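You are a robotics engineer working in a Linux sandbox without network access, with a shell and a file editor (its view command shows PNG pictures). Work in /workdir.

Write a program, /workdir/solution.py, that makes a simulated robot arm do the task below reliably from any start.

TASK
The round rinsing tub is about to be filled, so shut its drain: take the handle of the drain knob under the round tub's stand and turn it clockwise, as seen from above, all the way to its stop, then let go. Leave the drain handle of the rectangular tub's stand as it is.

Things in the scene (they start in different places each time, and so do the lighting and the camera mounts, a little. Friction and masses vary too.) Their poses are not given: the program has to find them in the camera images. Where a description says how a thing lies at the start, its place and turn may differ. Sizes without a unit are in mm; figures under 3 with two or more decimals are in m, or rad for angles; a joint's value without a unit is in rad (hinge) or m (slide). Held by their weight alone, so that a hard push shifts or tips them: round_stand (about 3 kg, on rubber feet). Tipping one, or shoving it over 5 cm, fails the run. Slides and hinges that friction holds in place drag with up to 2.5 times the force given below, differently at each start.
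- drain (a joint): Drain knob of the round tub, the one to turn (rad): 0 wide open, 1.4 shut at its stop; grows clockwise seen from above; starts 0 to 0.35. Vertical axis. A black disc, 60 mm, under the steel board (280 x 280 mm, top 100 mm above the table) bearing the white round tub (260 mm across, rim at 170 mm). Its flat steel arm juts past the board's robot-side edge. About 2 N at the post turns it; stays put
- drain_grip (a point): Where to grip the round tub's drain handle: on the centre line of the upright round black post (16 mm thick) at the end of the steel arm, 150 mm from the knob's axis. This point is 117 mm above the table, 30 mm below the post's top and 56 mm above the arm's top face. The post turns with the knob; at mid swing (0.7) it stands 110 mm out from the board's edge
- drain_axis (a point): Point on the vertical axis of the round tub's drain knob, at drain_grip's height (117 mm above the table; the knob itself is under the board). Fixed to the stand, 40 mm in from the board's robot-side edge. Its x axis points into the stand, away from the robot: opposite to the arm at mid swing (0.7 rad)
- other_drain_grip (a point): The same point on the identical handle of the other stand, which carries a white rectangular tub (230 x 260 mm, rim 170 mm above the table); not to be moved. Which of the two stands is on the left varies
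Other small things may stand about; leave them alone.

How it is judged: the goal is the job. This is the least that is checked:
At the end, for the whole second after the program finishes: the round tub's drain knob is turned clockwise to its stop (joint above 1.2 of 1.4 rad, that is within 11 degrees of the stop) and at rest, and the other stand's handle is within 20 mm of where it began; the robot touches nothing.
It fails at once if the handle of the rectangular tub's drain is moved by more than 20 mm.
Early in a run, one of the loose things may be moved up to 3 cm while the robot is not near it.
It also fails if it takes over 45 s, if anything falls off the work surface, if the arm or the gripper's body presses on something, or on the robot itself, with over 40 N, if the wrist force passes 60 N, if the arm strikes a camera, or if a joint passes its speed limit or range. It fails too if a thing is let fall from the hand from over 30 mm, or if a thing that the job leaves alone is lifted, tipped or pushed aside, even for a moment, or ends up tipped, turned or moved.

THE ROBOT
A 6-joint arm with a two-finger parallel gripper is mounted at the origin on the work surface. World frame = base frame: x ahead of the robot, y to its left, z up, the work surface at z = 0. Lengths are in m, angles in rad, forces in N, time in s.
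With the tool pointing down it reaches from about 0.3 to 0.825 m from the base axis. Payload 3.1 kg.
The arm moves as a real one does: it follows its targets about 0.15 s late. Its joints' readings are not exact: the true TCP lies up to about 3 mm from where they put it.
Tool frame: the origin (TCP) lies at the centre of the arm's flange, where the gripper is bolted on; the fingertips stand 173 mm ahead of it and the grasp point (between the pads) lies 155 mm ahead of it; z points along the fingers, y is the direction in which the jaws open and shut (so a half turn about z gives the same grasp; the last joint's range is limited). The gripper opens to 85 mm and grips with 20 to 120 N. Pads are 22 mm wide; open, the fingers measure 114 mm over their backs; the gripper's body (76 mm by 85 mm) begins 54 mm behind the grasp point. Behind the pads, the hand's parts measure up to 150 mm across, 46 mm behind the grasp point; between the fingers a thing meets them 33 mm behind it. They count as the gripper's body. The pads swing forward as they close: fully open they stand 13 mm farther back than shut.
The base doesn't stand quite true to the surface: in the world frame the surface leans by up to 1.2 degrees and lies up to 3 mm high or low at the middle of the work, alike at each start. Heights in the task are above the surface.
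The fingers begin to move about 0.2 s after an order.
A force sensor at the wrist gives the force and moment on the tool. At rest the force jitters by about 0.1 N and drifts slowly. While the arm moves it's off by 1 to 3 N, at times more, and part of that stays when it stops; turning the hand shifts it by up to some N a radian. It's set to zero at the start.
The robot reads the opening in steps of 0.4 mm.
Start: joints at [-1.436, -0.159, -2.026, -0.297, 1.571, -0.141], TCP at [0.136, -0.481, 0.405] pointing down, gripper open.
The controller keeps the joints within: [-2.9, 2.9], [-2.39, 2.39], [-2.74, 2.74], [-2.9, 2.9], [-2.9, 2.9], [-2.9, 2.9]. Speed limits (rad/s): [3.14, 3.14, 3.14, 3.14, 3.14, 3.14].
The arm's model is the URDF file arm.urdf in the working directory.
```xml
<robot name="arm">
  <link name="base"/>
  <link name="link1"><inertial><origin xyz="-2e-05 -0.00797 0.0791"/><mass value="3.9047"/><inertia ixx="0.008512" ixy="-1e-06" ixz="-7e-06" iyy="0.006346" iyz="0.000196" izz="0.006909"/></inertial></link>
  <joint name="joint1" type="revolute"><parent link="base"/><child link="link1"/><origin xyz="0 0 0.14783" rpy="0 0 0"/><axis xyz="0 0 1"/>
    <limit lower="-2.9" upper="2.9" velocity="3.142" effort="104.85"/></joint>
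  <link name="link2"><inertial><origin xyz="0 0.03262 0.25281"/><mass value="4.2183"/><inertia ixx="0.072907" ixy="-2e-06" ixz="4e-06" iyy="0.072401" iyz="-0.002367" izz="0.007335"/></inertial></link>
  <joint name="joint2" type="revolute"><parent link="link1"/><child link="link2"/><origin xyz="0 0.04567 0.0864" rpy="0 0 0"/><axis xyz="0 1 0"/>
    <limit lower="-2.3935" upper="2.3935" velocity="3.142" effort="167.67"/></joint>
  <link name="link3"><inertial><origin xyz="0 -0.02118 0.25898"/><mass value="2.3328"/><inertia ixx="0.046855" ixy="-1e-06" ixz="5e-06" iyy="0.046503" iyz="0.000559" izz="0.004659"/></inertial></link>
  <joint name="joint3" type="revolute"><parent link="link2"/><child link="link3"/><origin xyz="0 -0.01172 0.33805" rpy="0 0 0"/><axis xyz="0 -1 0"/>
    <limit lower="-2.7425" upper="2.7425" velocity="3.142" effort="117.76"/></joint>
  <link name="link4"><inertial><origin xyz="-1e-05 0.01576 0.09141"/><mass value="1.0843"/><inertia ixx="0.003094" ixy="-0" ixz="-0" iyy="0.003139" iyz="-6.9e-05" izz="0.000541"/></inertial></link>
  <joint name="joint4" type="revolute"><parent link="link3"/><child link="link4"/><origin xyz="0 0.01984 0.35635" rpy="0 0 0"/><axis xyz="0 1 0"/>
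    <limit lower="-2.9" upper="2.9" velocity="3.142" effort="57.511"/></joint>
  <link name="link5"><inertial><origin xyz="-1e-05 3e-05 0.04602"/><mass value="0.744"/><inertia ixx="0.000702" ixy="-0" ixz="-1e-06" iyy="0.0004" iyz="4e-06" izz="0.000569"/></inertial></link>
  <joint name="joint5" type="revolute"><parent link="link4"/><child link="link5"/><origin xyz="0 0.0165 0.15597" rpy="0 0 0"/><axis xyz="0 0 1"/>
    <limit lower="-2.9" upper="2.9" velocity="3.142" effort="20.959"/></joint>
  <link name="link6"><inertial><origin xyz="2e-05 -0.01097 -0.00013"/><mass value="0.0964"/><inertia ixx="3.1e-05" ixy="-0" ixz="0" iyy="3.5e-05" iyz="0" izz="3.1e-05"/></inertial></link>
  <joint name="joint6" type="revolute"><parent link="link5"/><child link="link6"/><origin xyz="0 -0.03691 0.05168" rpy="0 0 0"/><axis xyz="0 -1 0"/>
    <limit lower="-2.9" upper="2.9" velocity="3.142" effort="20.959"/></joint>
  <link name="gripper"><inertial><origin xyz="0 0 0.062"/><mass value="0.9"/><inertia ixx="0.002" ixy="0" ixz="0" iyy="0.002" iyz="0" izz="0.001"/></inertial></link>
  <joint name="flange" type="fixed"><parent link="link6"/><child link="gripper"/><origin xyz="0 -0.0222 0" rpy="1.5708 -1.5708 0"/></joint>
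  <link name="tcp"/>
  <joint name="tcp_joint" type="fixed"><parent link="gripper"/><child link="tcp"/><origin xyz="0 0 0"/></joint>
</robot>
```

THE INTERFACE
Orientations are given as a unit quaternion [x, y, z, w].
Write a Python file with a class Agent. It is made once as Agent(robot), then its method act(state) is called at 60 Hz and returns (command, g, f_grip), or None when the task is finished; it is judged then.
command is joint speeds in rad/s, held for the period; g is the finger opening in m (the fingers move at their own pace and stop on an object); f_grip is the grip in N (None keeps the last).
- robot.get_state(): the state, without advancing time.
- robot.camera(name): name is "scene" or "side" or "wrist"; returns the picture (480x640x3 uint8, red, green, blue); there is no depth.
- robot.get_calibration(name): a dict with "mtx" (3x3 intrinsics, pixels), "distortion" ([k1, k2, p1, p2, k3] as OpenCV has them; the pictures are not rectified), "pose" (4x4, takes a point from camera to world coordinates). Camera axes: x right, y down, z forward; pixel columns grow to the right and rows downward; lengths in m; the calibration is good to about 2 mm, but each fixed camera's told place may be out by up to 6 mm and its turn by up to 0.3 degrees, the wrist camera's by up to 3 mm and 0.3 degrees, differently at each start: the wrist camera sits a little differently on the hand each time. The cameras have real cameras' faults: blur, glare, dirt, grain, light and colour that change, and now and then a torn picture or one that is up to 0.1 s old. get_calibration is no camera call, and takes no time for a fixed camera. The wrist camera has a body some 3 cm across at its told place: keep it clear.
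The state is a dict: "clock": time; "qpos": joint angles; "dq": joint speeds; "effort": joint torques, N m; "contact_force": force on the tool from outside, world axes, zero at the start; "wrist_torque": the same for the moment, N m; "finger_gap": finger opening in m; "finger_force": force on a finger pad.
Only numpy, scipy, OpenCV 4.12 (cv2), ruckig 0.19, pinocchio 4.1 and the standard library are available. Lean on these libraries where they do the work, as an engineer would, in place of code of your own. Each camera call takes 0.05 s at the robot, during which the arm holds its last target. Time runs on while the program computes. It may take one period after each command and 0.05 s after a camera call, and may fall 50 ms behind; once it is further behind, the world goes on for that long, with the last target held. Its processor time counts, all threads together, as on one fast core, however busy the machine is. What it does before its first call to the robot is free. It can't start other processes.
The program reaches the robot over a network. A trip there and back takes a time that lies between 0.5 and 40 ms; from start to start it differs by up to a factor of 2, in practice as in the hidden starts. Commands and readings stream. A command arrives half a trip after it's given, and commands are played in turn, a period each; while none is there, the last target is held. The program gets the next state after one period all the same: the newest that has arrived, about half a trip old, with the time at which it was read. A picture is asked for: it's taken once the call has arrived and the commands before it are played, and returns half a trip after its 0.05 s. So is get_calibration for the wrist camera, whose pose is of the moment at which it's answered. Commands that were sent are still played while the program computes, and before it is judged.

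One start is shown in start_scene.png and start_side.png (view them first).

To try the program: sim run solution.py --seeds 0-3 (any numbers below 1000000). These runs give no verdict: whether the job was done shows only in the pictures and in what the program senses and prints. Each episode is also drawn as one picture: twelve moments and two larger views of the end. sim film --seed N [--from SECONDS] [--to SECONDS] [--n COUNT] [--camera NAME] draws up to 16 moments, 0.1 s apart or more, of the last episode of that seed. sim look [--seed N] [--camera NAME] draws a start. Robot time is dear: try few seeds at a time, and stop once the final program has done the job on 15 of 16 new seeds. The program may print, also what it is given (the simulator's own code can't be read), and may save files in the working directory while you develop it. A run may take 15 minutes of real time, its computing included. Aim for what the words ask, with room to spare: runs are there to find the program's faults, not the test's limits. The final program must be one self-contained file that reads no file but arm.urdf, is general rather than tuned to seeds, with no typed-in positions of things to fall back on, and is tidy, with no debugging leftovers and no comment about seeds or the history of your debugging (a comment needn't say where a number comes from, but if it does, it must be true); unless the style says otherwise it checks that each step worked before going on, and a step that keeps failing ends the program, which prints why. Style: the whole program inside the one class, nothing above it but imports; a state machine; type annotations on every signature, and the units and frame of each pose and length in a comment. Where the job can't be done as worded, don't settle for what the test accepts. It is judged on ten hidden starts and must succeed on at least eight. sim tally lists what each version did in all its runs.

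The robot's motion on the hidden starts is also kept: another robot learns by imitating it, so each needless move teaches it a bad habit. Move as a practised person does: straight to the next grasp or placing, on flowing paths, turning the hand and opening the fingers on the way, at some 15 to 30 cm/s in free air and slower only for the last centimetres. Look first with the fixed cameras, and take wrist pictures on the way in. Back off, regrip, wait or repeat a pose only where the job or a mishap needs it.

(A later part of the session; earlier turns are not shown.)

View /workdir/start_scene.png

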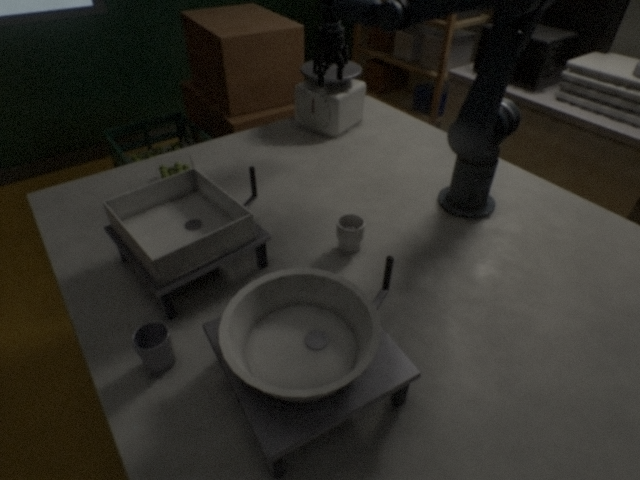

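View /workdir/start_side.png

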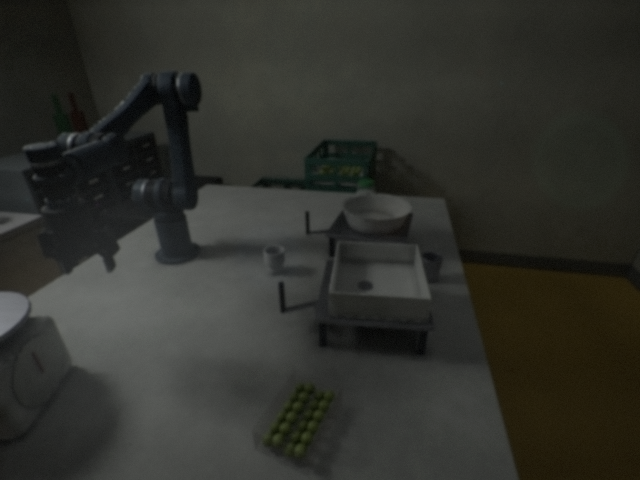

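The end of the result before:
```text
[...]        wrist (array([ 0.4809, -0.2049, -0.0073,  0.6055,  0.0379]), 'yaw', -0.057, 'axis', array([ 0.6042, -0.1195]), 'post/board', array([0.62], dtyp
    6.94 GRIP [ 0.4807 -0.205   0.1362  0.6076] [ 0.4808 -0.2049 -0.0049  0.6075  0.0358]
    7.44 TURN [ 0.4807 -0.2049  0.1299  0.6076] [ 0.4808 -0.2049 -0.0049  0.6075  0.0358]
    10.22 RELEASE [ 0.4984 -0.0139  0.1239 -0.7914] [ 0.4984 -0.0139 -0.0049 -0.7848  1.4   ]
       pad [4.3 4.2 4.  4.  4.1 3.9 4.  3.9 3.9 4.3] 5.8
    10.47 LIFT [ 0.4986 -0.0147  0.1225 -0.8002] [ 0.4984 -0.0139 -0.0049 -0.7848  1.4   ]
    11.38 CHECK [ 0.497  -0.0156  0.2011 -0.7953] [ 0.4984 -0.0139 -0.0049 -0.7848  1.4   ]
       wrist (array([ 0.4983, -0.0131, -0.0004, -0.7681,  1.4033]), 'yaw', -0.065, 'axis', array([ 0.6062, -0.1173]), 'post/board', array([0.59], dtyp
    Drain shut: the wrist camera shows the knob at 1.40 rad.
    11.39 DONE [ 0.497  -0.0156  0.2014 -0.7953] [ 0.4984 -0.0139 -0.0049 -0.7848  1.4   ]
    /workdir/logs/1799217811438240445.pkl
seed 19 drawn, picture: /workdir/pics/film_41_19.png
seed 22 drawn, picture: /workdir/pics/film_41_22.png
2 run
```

```bash
cd /workdir; cat solution.py; awk 'length>120{print FILENAME": "FNR": "length}' solution.py
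```

```text
from dataclasses import dataclass
from enum import Enum, auto
from typing import Any, Callable

import cv2
import numpy as np
import pinocchio as pin
from ruckig import InputParameter, OutputParameter, Ruckig, Synchronization
from scipy.interpolate import BSpline
from scipy.ndimage import maximum_filter
from scipy.optimize import differential_evolution


class Agent:
    """Shuts the round tub's drain: finds the handle's post, grips it from above, turns it to its stop.

    Lengths are in m, angles in rad, forces in N and times in s, in the world frame unless stated.
    A hand pose is [x, y, z, heading]: the grasp point, fingers down, and the direction of tool x
    (the camera's side) about world z. A handle pose is [x, y, z, heading]: the point of the table
    under the post, and the direction from the post to the knob's axis. The stand frame has its
    origin on the table under the knob's axis, x into the stand (at its yaw) and z up. A fix is a
    handle pose followed by the knob's angle.
    """

    class Phase(Enum):
        LOOK = auto()
        APPROACH = auto()
        GRIP = auto()
        TURN = auto()
        RELEASE = auto()
        LIFT = auto()
        CHECK = auto()
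        DONE = auto()

    @dataclass
    class View:
        """A picture, prepared for matching."""
        eye: np.ndarray  # the camera's place, world, m
        projection: np.ndarray  # 3x4, world point (m) to pixel of the rectified picture
        shade: np.ndarray  # log of the brightness
        slope: np.ndarray  # gradient of shade along columns and rows, per pixel

    class Ramp:
        """Jerk-limited motion of a few coordinates (m or rad) to a target that may change."""

        def __init__(self, dt: float, speed: list[float], accel: list[float]) -> None:
            n = len(speed)
            self.generator, self.inp, self.out = Ruckig(n, dt), InputParameter(n), OutputParameter(n)
            self.inp.current_position = self.inp.target_position = [0.0] * n
            self.inp.max_velocity, self.inp.max_acceleration = speed, accel
            self.inp.max_jerk = [8.0 * a for a in accel]
            self.inp.synchronization = Synchronization.No
            self.position = np.zeros(n)

        def step(self, target: list[float], speed: list[float] | None = None) -> np.ndarray:
            self.inp.target_position = target
            if speed is not None:
                self.inp.max_velocity = speed
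            self.generator.update(self.inp, self.out)
            self.out.pass_to_input(self.inp)
            self.position = np.array(self.out.new_position)
            return self.position

    DT = 1 / 60  # s
    LAG = 11  # periods from a command to its showing in the readings
    START_JOINTS = (-1.436, -0.159, -2.026, -0.297, 1.571, -0.141)  # rad

    # The stand, in the stand frame (m; heights above the table).
    LEVER = 0.150  # knob's axis to the post
    MID_SWING, STOP = 0.7, 1.4  # knob angles, rad
    POST_RADIUS, POST_FOOT, POST_TOP = 0.008, 0.061, 0.147
    ARM_HALF_WIDTH = 0.008
    BOARD_X, BOARD_HALF, BOARD_TOP, BOARD_UNDERSIDE = 0.100, 0.140, 0.100, 0.092
    TUB_X, RIM_HEIGHT, RIM_RADII = 0.112, 0.170, (0.130, 0.119)
    OTHER_TUB_HALF = (0.115, 0.130)

    # The hand (m; heights are of the grasp point above the table).
    GRASP_DEPTH = 0.155  # flange to grasp point, along tool z
    GRIP_HEIGHT = 0.135
    SINK = 0.012  # most the hand slides down the post in the turn; the palm stays 9 mm clear of its top
    GATE_HEIGHT = 0.172  # the fingertips are still above the post
    LIFT_HEIGHT = 0.210  # the wrist camera sees the handle and the board's corner
    TRAVEL_HEIGHT = 0.250  # clear of tubs and posts
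    OPENING = 0.056
    # The stand slides under some 8 N at the post. Closing only to the post's thickness holds it
    # lightly, so that the arm's tracking errors make it slip on the pads and do not drag the stand.
    HOLD_GAP = 2 * POST_RADIUS - 0.0001
    GRIP_FORCE = 20.0  # N, upper limit

    SHUT = 1.35  # rad, least measured knob angle that counts as at the stop
    MAX_MISHAPS = 4

    def __init__(self, robot: Any) -> None:
        self.robot = robot
        self.model = pin.buildModelFromUrdf("arm.urdf")
        self.data = self.model.createData()
        self.tcp = self.model.getFrameId("tcp")

        r, low, high = self.POST_RADIUS, self.POST_FOOT, self.POST_TOP
        self.post_edges = np.vstack([  # the outline seen from -x and above, dark on its left
            self._line((0, -r, low), (0, -r, high), 8), self._arc(0, high, r, np.linspace(-1.1, 1.1, 6)),
            self._line((0, r, high), (0, r, low), 8), self._arc(0, low, r, np.pi + np.linspace(-0.9, 0.9, 4))])
        self.cap_edges = self._arc(0, high, r, np.arange(12) * np.pi / 6)
        self.arm_edges = np.vstack([self._line((0.015, y, low), (0.105, y, low), 10)
                                    for y in (-self.ARM_HALF_WIDTH, self.ARM_HALF_WIDTH)])
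        self.rim_edges = np.vstack([self._arc(self.TUB_X, self.RIM_HEIGHT, radius, np.arange(32) * np.pi / 16)
                                    for radius in self.RIM_RADII])
        x, y, z = self.BOARD_X - self.BOARD_HALF, self.BOARD_HALF, self.BOARD_TOP
        self.near_sides = [self._line((x, -y, z), (x, y, z), 32),  # the board's sides in the wrist camera's view
                           self._line((x, -y, z), (x + 0.105, -y, z), 12), self._line((x, y, z), (x + 0.105, y, z), 12)]
        self.lenses: dict[str, tuple] = {}  # camera name: intrinsics and rectifying maps
        self.mount = np.eye(4)  # wrist camera to tool frame, m

        self.steps = {self.Phase.LOOK: self._look, self.Phase.APPROACH: self._approach, self.Phase.GRIP: self._grip,
                      self.Phase.TURN: self._turn, self.Phase.RELEASE: self._release, self.Phase.LIFT: self._lift,
                      self.Phase.CHECK: self._check}
        self.phase, self.since = self.Phase.LOOK, 0.0  # since: the clock at the phase's start
        self.mishaps = 0
        self.state: dict = {}
        self.joints = np.array(self.START_JOINTS)  # the controller's joint targets: start plus all commands
        self.target = self._hand_pose(self.joints)  # hand pose commanded
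        self.hand = self.target.copy()  # hand pose measured
        self.opening = self.OPENING  # finger gap commanded, m
        self.forces: list[np.ndarray] = []  # wrist forces during this phase, world axes
        self.fix = np.zeros(5)  # best knowledge of the round tub's handle

        self.origin = self.target.copy()  # hand pose from which the present move is measured
        self.progress = self.Ramp(self.DT, [0.3], [0.6])  # distance along the present move, m
        self.path = np.zeros((0, 4))  # hand poses of the approach
        self.marks = np.zeros(0)  # distance along the path at each of them, m
        self.planned = np.zeros(4)  # handle pose for which the path was laid
        self.shift = self.Ramp(self.DT, [0.1] * 4, [0.5] * 4)  # correction added to the path, as a hand pose
        self.sightings: list[np.ndarray | None] = []  # wrist camera fixes during the approach
        self.last_shot = 0.0  # the clock at the last of them
        self.aimed = self.confirmed = False  # one sighting agreed with the fix; two agreed with each other
        self.pad_forces: list[float] = []  # finger forces during the turn
        self.arcs: list[float] = []  # arc lengths commanded during the turn, m

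    # ------------------------------------------------------------------ state machine

    def act(self, state: dict) -> tuple[np.ndarray, float, float] | None:
        self.state = state
        self.hand = self._hand_pose(state["qpos"])
        self.forces.append(np.array(state["contact_force"]))
        self.steps[self.phase]()
        if self.phase is self.Phase.DONE:
            return None
        return self._joint_speeds(), self.opening, self.GRIP_FORCE

    def _enter(self, phase: Phase) -> None:
        self.phase, self.since = phase, self.state["clock"]
        self.origin, self.forces = self.target.copy(), []

    def _elapsed(self) -> float:
        return self.state["clock"] - self.since

    def _force_step(self) -> np.ndarray:
        """Change of the wrist force (world axes) over the last third of a second, which leaves out its drift."""
        if len(self.forces) < 8:
            return np.zeros(3)
        return np.mean(self.forces[-2:], axis=0) - np.median(self.forces[-24:-6], axis=0)

    def _note_mishap(self, reason: str) -> None:
        print(f"{self.phase.name}: {reason}")
        self.mishaps += 1

    def _let_go(self, mishap: str | None = None) -> None:
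        """Stops the hand where it is and opens it; it will rise and see how the knob stands."""
        if mishap:
            self._note_mishap(mishap)
        self._enter(self.Phase.RELEASE)
        self.origin, self.opening = self.hand.copy(), self.OPENING

    def _finish(self, message: str) -> None:
        print(message)
        self._enter(self.Phase.DONE)

    def _retry(self, phase: Phase) -> None:
        """Goes on with a phase, unless too much has gone wrong or time is short."""
        if self.mishaps >= self.MAX_MISHAPS or self.state["clock"] > 32.0:
            self._finish(f"Giving up after {self.mishaps} mishaps (listed above): the drain is not known to be shut.")
            return
        if phase is self.Phase.APPROACH:
            self._plan_approach()
        self._enter(phase)

    def _look(self) -> None:
        """Finds the round tub's handle with the fixed cameras."""
        views = []
        for camera in ("scene", "side"):
            pose = self._calibrate(camera)
            views.append(self._view(camera, [self.robot.camera(camera) for _ in range(2 + self.mishaps)], pose, 1.0))
        wrist = self._calibrate("wrist")
        self.mount = self._tool(self.robot.get_state()["qpos"]).inverse().homogeneous @ wrist
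        fix = self._find_handle(views)
        if fix is None:
            self._note_mishap("the fixed cameras show no post with a round tub behind it")
            self._retry(self.Phase.LOOK)
        elif fix[4] > self.SHUT:
            self._finish(f"Drain shut: the fixed cameras show the knob at {fix[4]:.2f} rad.")
        else:
            self.fix = fix
            self._retry(self.Phase.APPROACH)

    def _plan_approach(self) -> None:
        """Lays one curve from the hand's pose, clear of the robot's base, that ends straight down on the post."""
        self.planned, start = self.fix[:4].copy(), self.target
        over, lower, grip = (self.planned + [0, 0, z, 0]
                             for z in (self.TRAVEL_HEIGHT, self.GATE_HEIGHT + 0.018, self.GRIP_HEIGHT))
        distance = np.linalg.norm((over - start)[:2])
        if distance < 0.06:
            over[2] = start[2]
        middle = (start + over) / 2
        if distance > 0.2:
            middle[:2] *= max(1.0, 0.42 / np.linalg.norm(middle[:2]))
        near = over + (middle - over) * 0.14 / max(distance, 0.28)
        near[3] = over[3]
        knots = np.r_[[0] * 3, np.linspace(0, 1, 4), [1] * 3]
        self.path = BSpline(knots, np.array([start, middle, near, over, lower, grip]), 3)(np.linspace(0, 1, 600))
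        steps = np.diff(self.path, axis=0) * [1, 1, 1, 0.05]  # a turn counts as 0.05 m per rad
        self.marks = np.r_[0, np.cumsum(np.linalg.norm(steps, axis=1))]
        self.progress = self.Ramp(self.DT, [0.3], [0.6])
        self.shift = self.Ramp(self.DT, [0.12, 0.12, 0.05, 0.8], [0.6, 0.6, 0.3, 4.0])
        self.sightings, self.aimed, self.confirmed = [], False, False

    def _approach(self) -> None:
        """Follows the path, correcting it by wrist pictures; the fingers stay above the post until they are over it."""
        left = self.marks[-1] - self.progress.position[0]
        if not self.confirmed and left < 0.08 and self.state["clock"] > self.last_shot + 0.3:
            self._sight()
        correction = self.fix[:4] - self.planned
        off = np.linalg.norm((correction - self.shift.position)[:2])
        end = self.marks[-1] - (0.0 if self.aimed and off < 0.01 else self.GATE_HEIGHT - self.GRIP_HEIGHT)
        done = self.progress.step([end], [float(np.clip(0.06 + 1.2 * left, 0.07, 0.3))])[0]
        self.target = np.array([np.interp(done, self.marks, c) for c in self.path.T]) + self.shift.step(list(correction))
        if left < 0.06 and np.linalg.norm(self._force_step()) > 8.0:
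            self._let_go("the hand touched something on the way down")
        elif self.confirmed and left < 1e-4 and off < 1e-4:
            self.opening = self.HOLD_GAP
            self._enter(self.Phase.GRIP)
        elif not self.confirmed and len(self.sightings) >= 6:
            self._let_go("the wrist camera does not confirm the handle")

    def _sight(self) -> None:
        """Updates the fix from a wrist picture; two pictures must agree, as one may be torn or old."""
        seen = self._wrist_fix()
        self.last_shot = self.state["clock"]
        earlier = [fix for fix in self.sightings if fix is not None]
        self.sightings.append(seen)
        if seen is None:
            return
        alike = [fix for fix in earlier
                 if np.linalg.norm((fix - seen)[:2]) < 0.005 and np.abs(fix - seen)[3:].max() < 0.05]
        self.confirmed = bool(alike)
        self.aimed = self.confirmed or np.linalg.norm((seen - self.fix)[:2]) < 0.012
        self.fix = np.mean([seen, *alike], axis=0)
        self.fix[2] = (self.fix[2] + self.planned[2]) / 2  # a view from above is no surer of height than the plan

    def _grip(self) -> None:
        if self.state["finger_gap"] < self.HOLD_GAP + 0.001 and self.state["finger_force"] > 0.1:
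            self.progress = self.Ramp(self.DT, [0.14, 0.007], [0.45, 0.1])
            self.pad_forces, self.arcs = [], [0.0] * self.LAG
            self._enter(self.Phase.TURN)
        elif self._elapsed() > 1.2:
            self._let_go("the fingers did not close on the post")

    def _turn(self) -> None:
        """Swings the hand about the knob's axis, creeping over the last centimetre until the stop is felt.

        Near the stop the hand also sinks, so that the pads' friction presses the stand onto its feet.
        """
        axis = self.origin[:3] + self.LEVER * self._unit(self.origin[3])
        heading = np.arctan2(axis[1] - self.hand[1], axis[0] - self.hand[0])  # the handle's, by the hand's place
        angle = self.fix[4] + self.origin[3] - heading  # the knob's
        left = self.LEVER * (self.STOP - angle)  # arc to the stop as the cameras have it, m
        ahead = left - (self.arcs[-1] - self.arcs[-self.LAG])  # the same once the commands under way are played
        pressing = self.forces[-1][2] > 6.0
        arc, sink = self.progress.step(
            [self.LEVER * (self.STOP - self.fix[4]) + 0.04, self.SINK if ahead < 0.04 else 0.0],
            [float(np.clip(3.5 * (ahead - 0.003), 0.018, 0.14)), 0.0005 if pressing else 0.007])
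        self.arcs.append(arc)
< truncated lines 282-301 >
...t + 0.4 * (self.origin - self.target)  # takes back the target's lead on the arm
        if self._elapsed() > 0.2 and self.state["finger_gap"] > self.HOLD_GAP + 0.002:
            self.progress = self.Ramp(self.DT, [0.22], [0.9])
            self._enter(self.Phase.LIFT)
        elif self._elapsed() > 2.0:
            self._finish("Giving up: the fingers do not open.")

    def _lift(self) -> None:
        rise = max(0.0, self.fix[2] + self.LIFT_HEIGHT - self.origin[2])
        self.target = self.origin + [0, 0, self.progress.step([rise])[0], 0]
        if self.hand[2] > self.origin[2] + rise - 0.004:
            self._enter(self.Phase.CHECK)
        elif self._elapsed() > 3.0:
            self._finish("Giving up: the hand does not rise.")

    def _check(self) -> None:
        """Reads the knob's angle from the handle's arm and the board's edge; a bad reading is taken again."""
        seen = None
        for _ in range(3):
            again = self._wrist_fix()
            if again is not None and again[4] > self.SHUT:
                self._finish(f"Drain shut: the wrist camera shows the knob at {again[4]:.2f} rad.")
                return
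            seen = seen if again is None else again
        if seen is None:
            self._note_mishap("the wrist camera does not show the handle")
            self._retry(self.Phase.LOOK)
        else:
            self._note_mishap(f"the knob stands at only {seen[4]:.2f} rad")
            self.fix = np.r_[seen[:2], self.fix[2], seen[3:]]
            self._retry(self.Phase.APPROACH)

    # ------------------------------------------------------------------ kinematics

    @staticmethod
    def _unit(heading: float | np.ndarray) -> np.ndarray:
        """Level unit vectors (..., 3) at the given headings."""
        return np.stack([np.cos(heading), np.sin(heading), np.zeros_like(heading)], axis=-1)

    def _tool(self, joints: np.ndarray) -> pin.SE3:
        """Tool frame to world."""
        pin.framesForwardKinematics(self.model, self.data, np.asarray(joints))
        return self.data.oMf[self.tcp].copy()

    def _hand_pose(self, joints: np.ndarray) -> np.ndarray:
        tool = self._tool(joints)
        side = tool.rotation[:, 0]
        return np.r_[tool.act(np.array([0, 0, self.GRASP_DEPTH])), np.arctan2(side[1], side[0])]

    def _joint_speeds(self) -> np.ndarray:
        """Joint speeds (rad/s) that bring the joint targets to the commanded hand pose in one period."""
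        x, z = self._unit(self.target[3]), np.array([0.0, 0.0, -1.0])
        tool = self._tool(self.joints)
        error = np.r_[self.target[:3] - self.GRASP_DEPTH * z - tool.translation,
                      pin.log3(np.c_[x, np.cross(z, x), z] @ tool.rotation.T)]
        jacobian = pin.computeFrameJacobian(self.model, self.data, self.joints, self.tcp, pin.LOCAL_WORLD_ALIGNED)
        speeds = np.linalg.solve(jacobian.T @ jacobian + 1e-6 * np.eye(6), jacobian.T @ error) / self.DT
        speeds /= max(1.0, np.abs(speeds).max() / 2.0)
        joints = np.clip(self.joints + speeds * self.DT,
                         self.model.lowerPositionLimit + 0.05, self.model.upperPositionLimit - 0.05)
        speeds, self.joints = (joints - self.joints) / self.DT, joints
        return speeds

    # ------------------------------------------------------------------ vision

    def _view(self, camera: str, pictures: list[np.ndarray], pose: np.ndarray, blur: float) -> View:
        """Merges and rectifies a camera's pictures; pose is camera to world (4x4), blur is in pixels."""
        mtx, maps = self.lenses[camera]
        grey = np.mean([cv2.cvtColor(p, cv2.COLOR_RGB2GRAY) for p in pictures], axis=0, dtype=np.float32)
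        grey = cv2.GaussianBlur(cv2.remap(grey, *maps, cv2.INTER_LINEAR, borderMode=cv2.BORDER_REPLICATE), (0, 0), blur)
        shade = cv2.log(grey + np.float32(0.1 * grey.mean() + 0.1))
        slope = cv2.merge([cv2.Sobel(shade, -1, 1, 0, scale=1 / 8), cv2.Sobel(shade, -1, 0, 1, scale=1 / 8)])
        return self.View(pose[:3, 3], mtx @ np.linalg.inv(pose)[:3], shade, slope)

    def _calibrate(self, camera: str) -> np.ndarray:
        """Stores a camera's lens and returns its pose (4x4, camera to world)."""
        told = self.robot.get_calibration(camera)
        mtx = np.array(told["mtx"])
        self.lenses[camera] = mtx, cv2.initUndistortRectifyMap(
            mtx, np.array(told["distortion"]), None, mtx, (640, 480), cv2.CV_16SC2)
        return np.array(told["pose"])

    @staticmethod
    def _project(view: View, points: np.ndarray, poses: np.ndarray) -> tuple[np.ndarray, np.ndarray]:
        """Pixel columns and rows (n, m) of a body's points (m, 3) at each world pose (n, 4) [x, y, z, yaw]."""
        c, s = np.cos(poses[:, 3:]), np.sin(poses[:, 3:])
        px, py, pz, p0 = view.projection.T
        matrices = np.stack([c * px + s * py, c * py - s * px, np.broadcast_to(pz, (len(poses), 3)),
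                             poses[:, :3] @ view.projection[:, :3].T + p0], dtype=np.float32).T
        u, v, w = matrices @ np.vstack([points.T, np.ones(len(points))], dtype=np.float32)
        return u / w, v / w

    @staticmethod
    def _line(start: tuple, end: tuple, count: int) -> np.ndarray:
        """Edge elements (count, 2, 3) on a line: each is a point and a second one 1 mm further on."""
        points = np.linspace(start, end, 2 * count + 1)[1::2]
        along = np.subtract(end, start)
        return np.stack([points, points + 0.001 * along / np.linalg.norm(along)], axis=1)

    @staticmethod
    def _arc(x: float, z: float, radius: float, angles: np.ndarray) -> np.ndarray:
        """Edge elements on a level circle about (x, 0, z), running anticlockwise."""
        a = np.stack([angles, angles + 0.001 / radius], axis=1)
        return np.stack([x + radius * np.cos(a), radius * np.sin(a), np.full_like(a, z)], axis=-1)

    def _rectangle(self, x: float, z: float, half_x: float, half_y: float) -> np.ndarray:
        """Edge elements on a level rectangle about (x, 0, z), running anticlockwise."""
        corners = [(x + i * half_x, j * half_y, z) for i, j in ((1, 1), (-1, 1), (-1, -1), (1, -1))]
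        return np.vstack([self._line(corners[i - 1], corners[i], 12) for i in range(4)])

    def _edge_match(self, view: View, edges: np.ndarray, poses: np.ndarray, dark_left: bool = False) -> np.ndarray:
        """How well (at most 1) the picture shows a body's edge elements, for each pose (n, 4)."""
        u, v = self._project(view, np.vstack([edges[:, 0], edges[:, 1]]), poses)
        n = len(edges)
        du, dv = u[:, n:] - u[:, :n], v[:, n:] - v[:, :n]
        gu, gv = cv2.split(cv2.remap(view.slope, u[:, :n], v[:, :n], cv2.INTER_LINEAR))
        across = gv * du - gu * dv
        match = (across if dark_left else np.abs(across)) - np.abs(gu * du + gv * dv)
        return np.mean(match / ((cv2.magnitude(gu, gv) + 0.03) * (cv2.magnitude(du, dv) + 1e-6)), axis=1)

    @staticmethod
    def _facing_away(view: View, places: np.ndarray) -> np.ndarray:
        """Poses [x, y, z, yaw] at world places (n, 3), with x pointing away from the camera."""
        return np.c_[places, np.arctan2(places[:, 1] - view.eye[1], places[:, 0] - view.eye[0])]

    def _post_match(self, view: View, handles: np.ndarray) -> np.ndarray:
        """Match of the post's dark outline for each handle pose."""
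        return self._edge_match(view, self.post_edges, self._facing_away(view, handles[:, :3]), dark_left=True)

    def _stand_poses(self, fixes: np.ndarray) -> np.ndarray:
        """World poses [x, y, z, yaw] of the stand frame for fixes (n, 5)."""
        return np.c_[fixes[:, :3] + self.LEVER * self._unit(fixes[:, 3]), fixes[:, 3] + fixes[:, 4] - self.MID_SWING]

    def _board_edges(self, view: View, stand: np.ndarray) -> np.ndarray:
        """The board's edge elements (stand frame) that face the camera or lie on top, unless behind the tub."""
        eye = pin.rpy.rpyToMatrix(0, 0, stand[3]).T @ (view.eye - stand[:3])
        top, under = (self._rectangle(self.BOARD_X, z, self.BOARD_HALF, self.BOARD_HALF)
                      for z in (self.BOARD_TOP, self.BOARD_UNDERSIDE))
        facing = np.cross(eye - under[:, 0], under[:, 1] - under[:, 0])[:, 2] > 0
        edges = np.vstack([top, under[facing]])
        rays = eye - edges[:, 0]
        at_rim = edges[:, 0] + rays * (self.RIM_HEIGHT - edges[:, 0, 2:]) / rays[:, 2:]
        return edges[np.hypot(at_rim[:, 0] - self.TUB_X, at_rim[:, 1]) > self.RIM_RADII[0]]

    @staticmethod
    def _maximise(score: Callable, centre: np.ndarray, reach: list[float], rounds: int) -> np.ndarray:
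        """Best parameters within centre +- reach; score takes one row per candidate."""
        best = differential_evolution(lambda p: -score(p.T), np.c_[centre - reach, centre + reach], x0=centre,
                                      popsize=10, maxiter=rounds, tol=0, mutation=(0.4, 0.8), recombination=0.9,
                                      polish=False, vectorized=True, updating="deferred", rng=0)
        return best.x

    def _find_posts(self, views: list[View]) -> np.ndarray:
        """World [x, y] of the three places in reach where all views best show an upright dark bar."""
        x, y = np.meshgrid(np.arange(0.2, 0.8, 0.005), np.arange(-0.65, 0.65, 0.005), indexing="ij")
        spots = np.c_[x.ravel(), y.ravel(), np.zeros(x.size)]
        probes = np.array([[0, side * 2 * self.POST_RADIUS, z] for side in (-1, 0, 1)
                           for z in np.linspace(self.POST_FOOT + 0.012, self.POST_TOP - 0.012, 4)])
        score = np.ones(x.size)
        for view in views:
            u, v = self._project(view, probes, self._facing_away(view, spots))
            right, middle, left = np.hsplit(cv2.remap(view.shade, u, v, cv2.INTER_LINEAR), 3)
            darker = np.maximum(np.minimum(left, right) - middle, 0)
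            score *= np.sqrt(1 - np.exp(-darker)).mean(axis=1)
        peaks = np.flatnonzero(score == maximum_filter(score.reshape(x.shape), 25).ravel())
        return spots[peaks[np.argsort(-score[peaks])[:3]], :2]

    def _guess_round_stand(self, views: list[View], post: np.ndarray) -> tuple[float, np.ndarray]:
        """Match and rough fix of a round tub's stand behind a post (world [x, y]); 0 if the tub there is not round."""
        yaw, angle = (g.ravel() for g in np.meshgrid(np.arange(-0.8, 0.8, 0.035), np.arange(-0.1, 1.5, 0.05)))
        fixes = np.c_[np.tile([*post, 0.0], (len(yaw), 1)), yaw + self.MID_SWING - angle, angle]
        stands = self._stand_poses(fixes)
        board, round_rim, other_rim = (
            np.mean([self._edge_match(view, edges, stands) for view in views], axis=0)
            for edges in (self._rectangle(self.BOARD_X, self.BOARD_TOP, self.BOARD_HALF, self.BOARD_HALF),
                          self.rim_edges, self._rectangle(self.TUB_X, self.RIM_HEIGHT, *self.OTHER_TUB_HALF)))
        i, j = np.argmax(board + round_rim), np.argmax(board + other_rim)
        return (board[i] + round_rim[i] if round_rim[i] > other_rim[j] + 0.05 else 0.0), fixes[i]

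    def _find_handle(self, views: list[View]) -> np.ndarray | None:
        """Fix of the round tub's handle from the two fixed cameras, if they show it."""
        match, guess = max((self._guess_round_stand(views, post) for post in self._find_posts(views)),
                           key=lambda candidate: candidate[0])
        if match < 0.48:
            return None
        boards = [self._board_edges(view, self._stand_poses(guess[None])[0]) for view in views]

        def score(p: np.ndarray) -> np.ndarray:
            """p holds a fix and the height by which each camera's calibration departs from their mean."""
            total = np.zeros(len(p))
            for view, board, sign in zip(views, boards, (1, -1)):
                fixes = p[:, :5] + sign * np.outer(p[:, 5], [0, 0, 1, 0, 0])
                stands = self._stand_poses(fixes)
                total += (self._edge_match(view, board, stands) + self._edge_match(view, self.rim_edges, stands)
                          + 0.5 * self._post_match(view, fixes)
                          + 0.3 * self._edge_match(view, self.arm_edges, fixes[:, :4]))
            return total

        return self._maximise(score, np.r_[guess, 0.0], [0.01, 0.01, 0.015, 0.2, 0.25, 0.008], 45)[:5]

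    def _wrist_fix(self) -> np.ndarray | None:
        """Takes a wrist picture and returns the fix it shows, if any."""
        before = self.robot.get_state()
        picture = self.robot.camera("wrist")
        after = self.robot.get_state()
        taken = after["clock"] - 0.05  # a camera call returns 0.05 s after the exposure
        joints = [np.interp(taken, [before["clock"], after["clock"]], q) for q in zip(before["qpos"], after["qpos"])]
        return self._match_handle(self._view("wrist", [picture], self._tool(joints).homogeneous @ self.mount, 2.0))

    def _match_handle(self, view: View) -> np.ndarray | None:
        """Fix from the post, arm and board in a close view, searched within 5 cm of the present fix."""
        def handle(poses: np.ndarray) -> np.ndarray:
            return (self._post_match(view, poses) + 0.3 * self._edge_match(view, self.cap_edges, poses)
                    + 0.6 * self._edge_match(view, self.arm_edges, poses))

        dx, dy = (g.ravel() for g in np.meshgrid(*[np.arange(-0.05, 0.051, 0.002)] * 2))
        grid = self.fix[:4] + np.c_[dx, dy, np.zeros((len(dx), 2))]
        grid = grid[np.argmax(handle(grid))] + np.outer(np.arange(-0.24, 0.25, 0.01), [0, 0, 0, 1])
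        pose = grid[np.argmax(handle(grid))]
        yaw, board_match = self._board_yaw(view, np.r_[pose, self.fix[4] + self.fix[3] - pose[3]])
        sides = np.vstack(self.near_sides)

        def score(poses: np.ndarray) -> np.ndarray:
            stands = self._stand_poses(np.c_[poses, yaw + self.MID_SWING - poses[:, 3]])
            return handle(poses) + self._edge_match(view, sides, stands) - ((poses[:, 2] - self.fix[2]) / 0.04) ** 2

        pose = self._maximise(score, pose, [0.007, 0.007, 0.012, 0.04], 20)
        if handle(pose[None])[0] < 0.55 or board_match < 0.1:
            return None
        return np.r_[pose, yaw + self.MID_SWING - pose[3]]

    def _board_yaw(self, view: View, guess: np.ndarray) -> tuple[float, float]:
        """The stand's yaw and its match, from the direction of the board's sides: each may lie 1 cm off the guess."""
        stand = self._stand_poses(guess[None])[0]
        yaw, offset = np.meshgrid(stand[3] + np.arange(-0.25, 0.251, 0.005), np.arange(-0.01, 0.0101, 0.001))
        stands = np.c_[stand[:3] + np.sqrt(2) * offset.reshape(-1, 1) * self._unit(yaw.ravel() + np.pi / 4), yaw.ravel()]
        match = np.average([self._edge_match(view, side, stands).reshape(yaw.shape).max(axis=0)
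                            for side in self.near_sides], axis=0, weights=[len(side) for side in self.near_sides])
        return yaw[0, np.argmax(match)], match.max()
solution.py: 235: 121
solution.py: 536: 121
```

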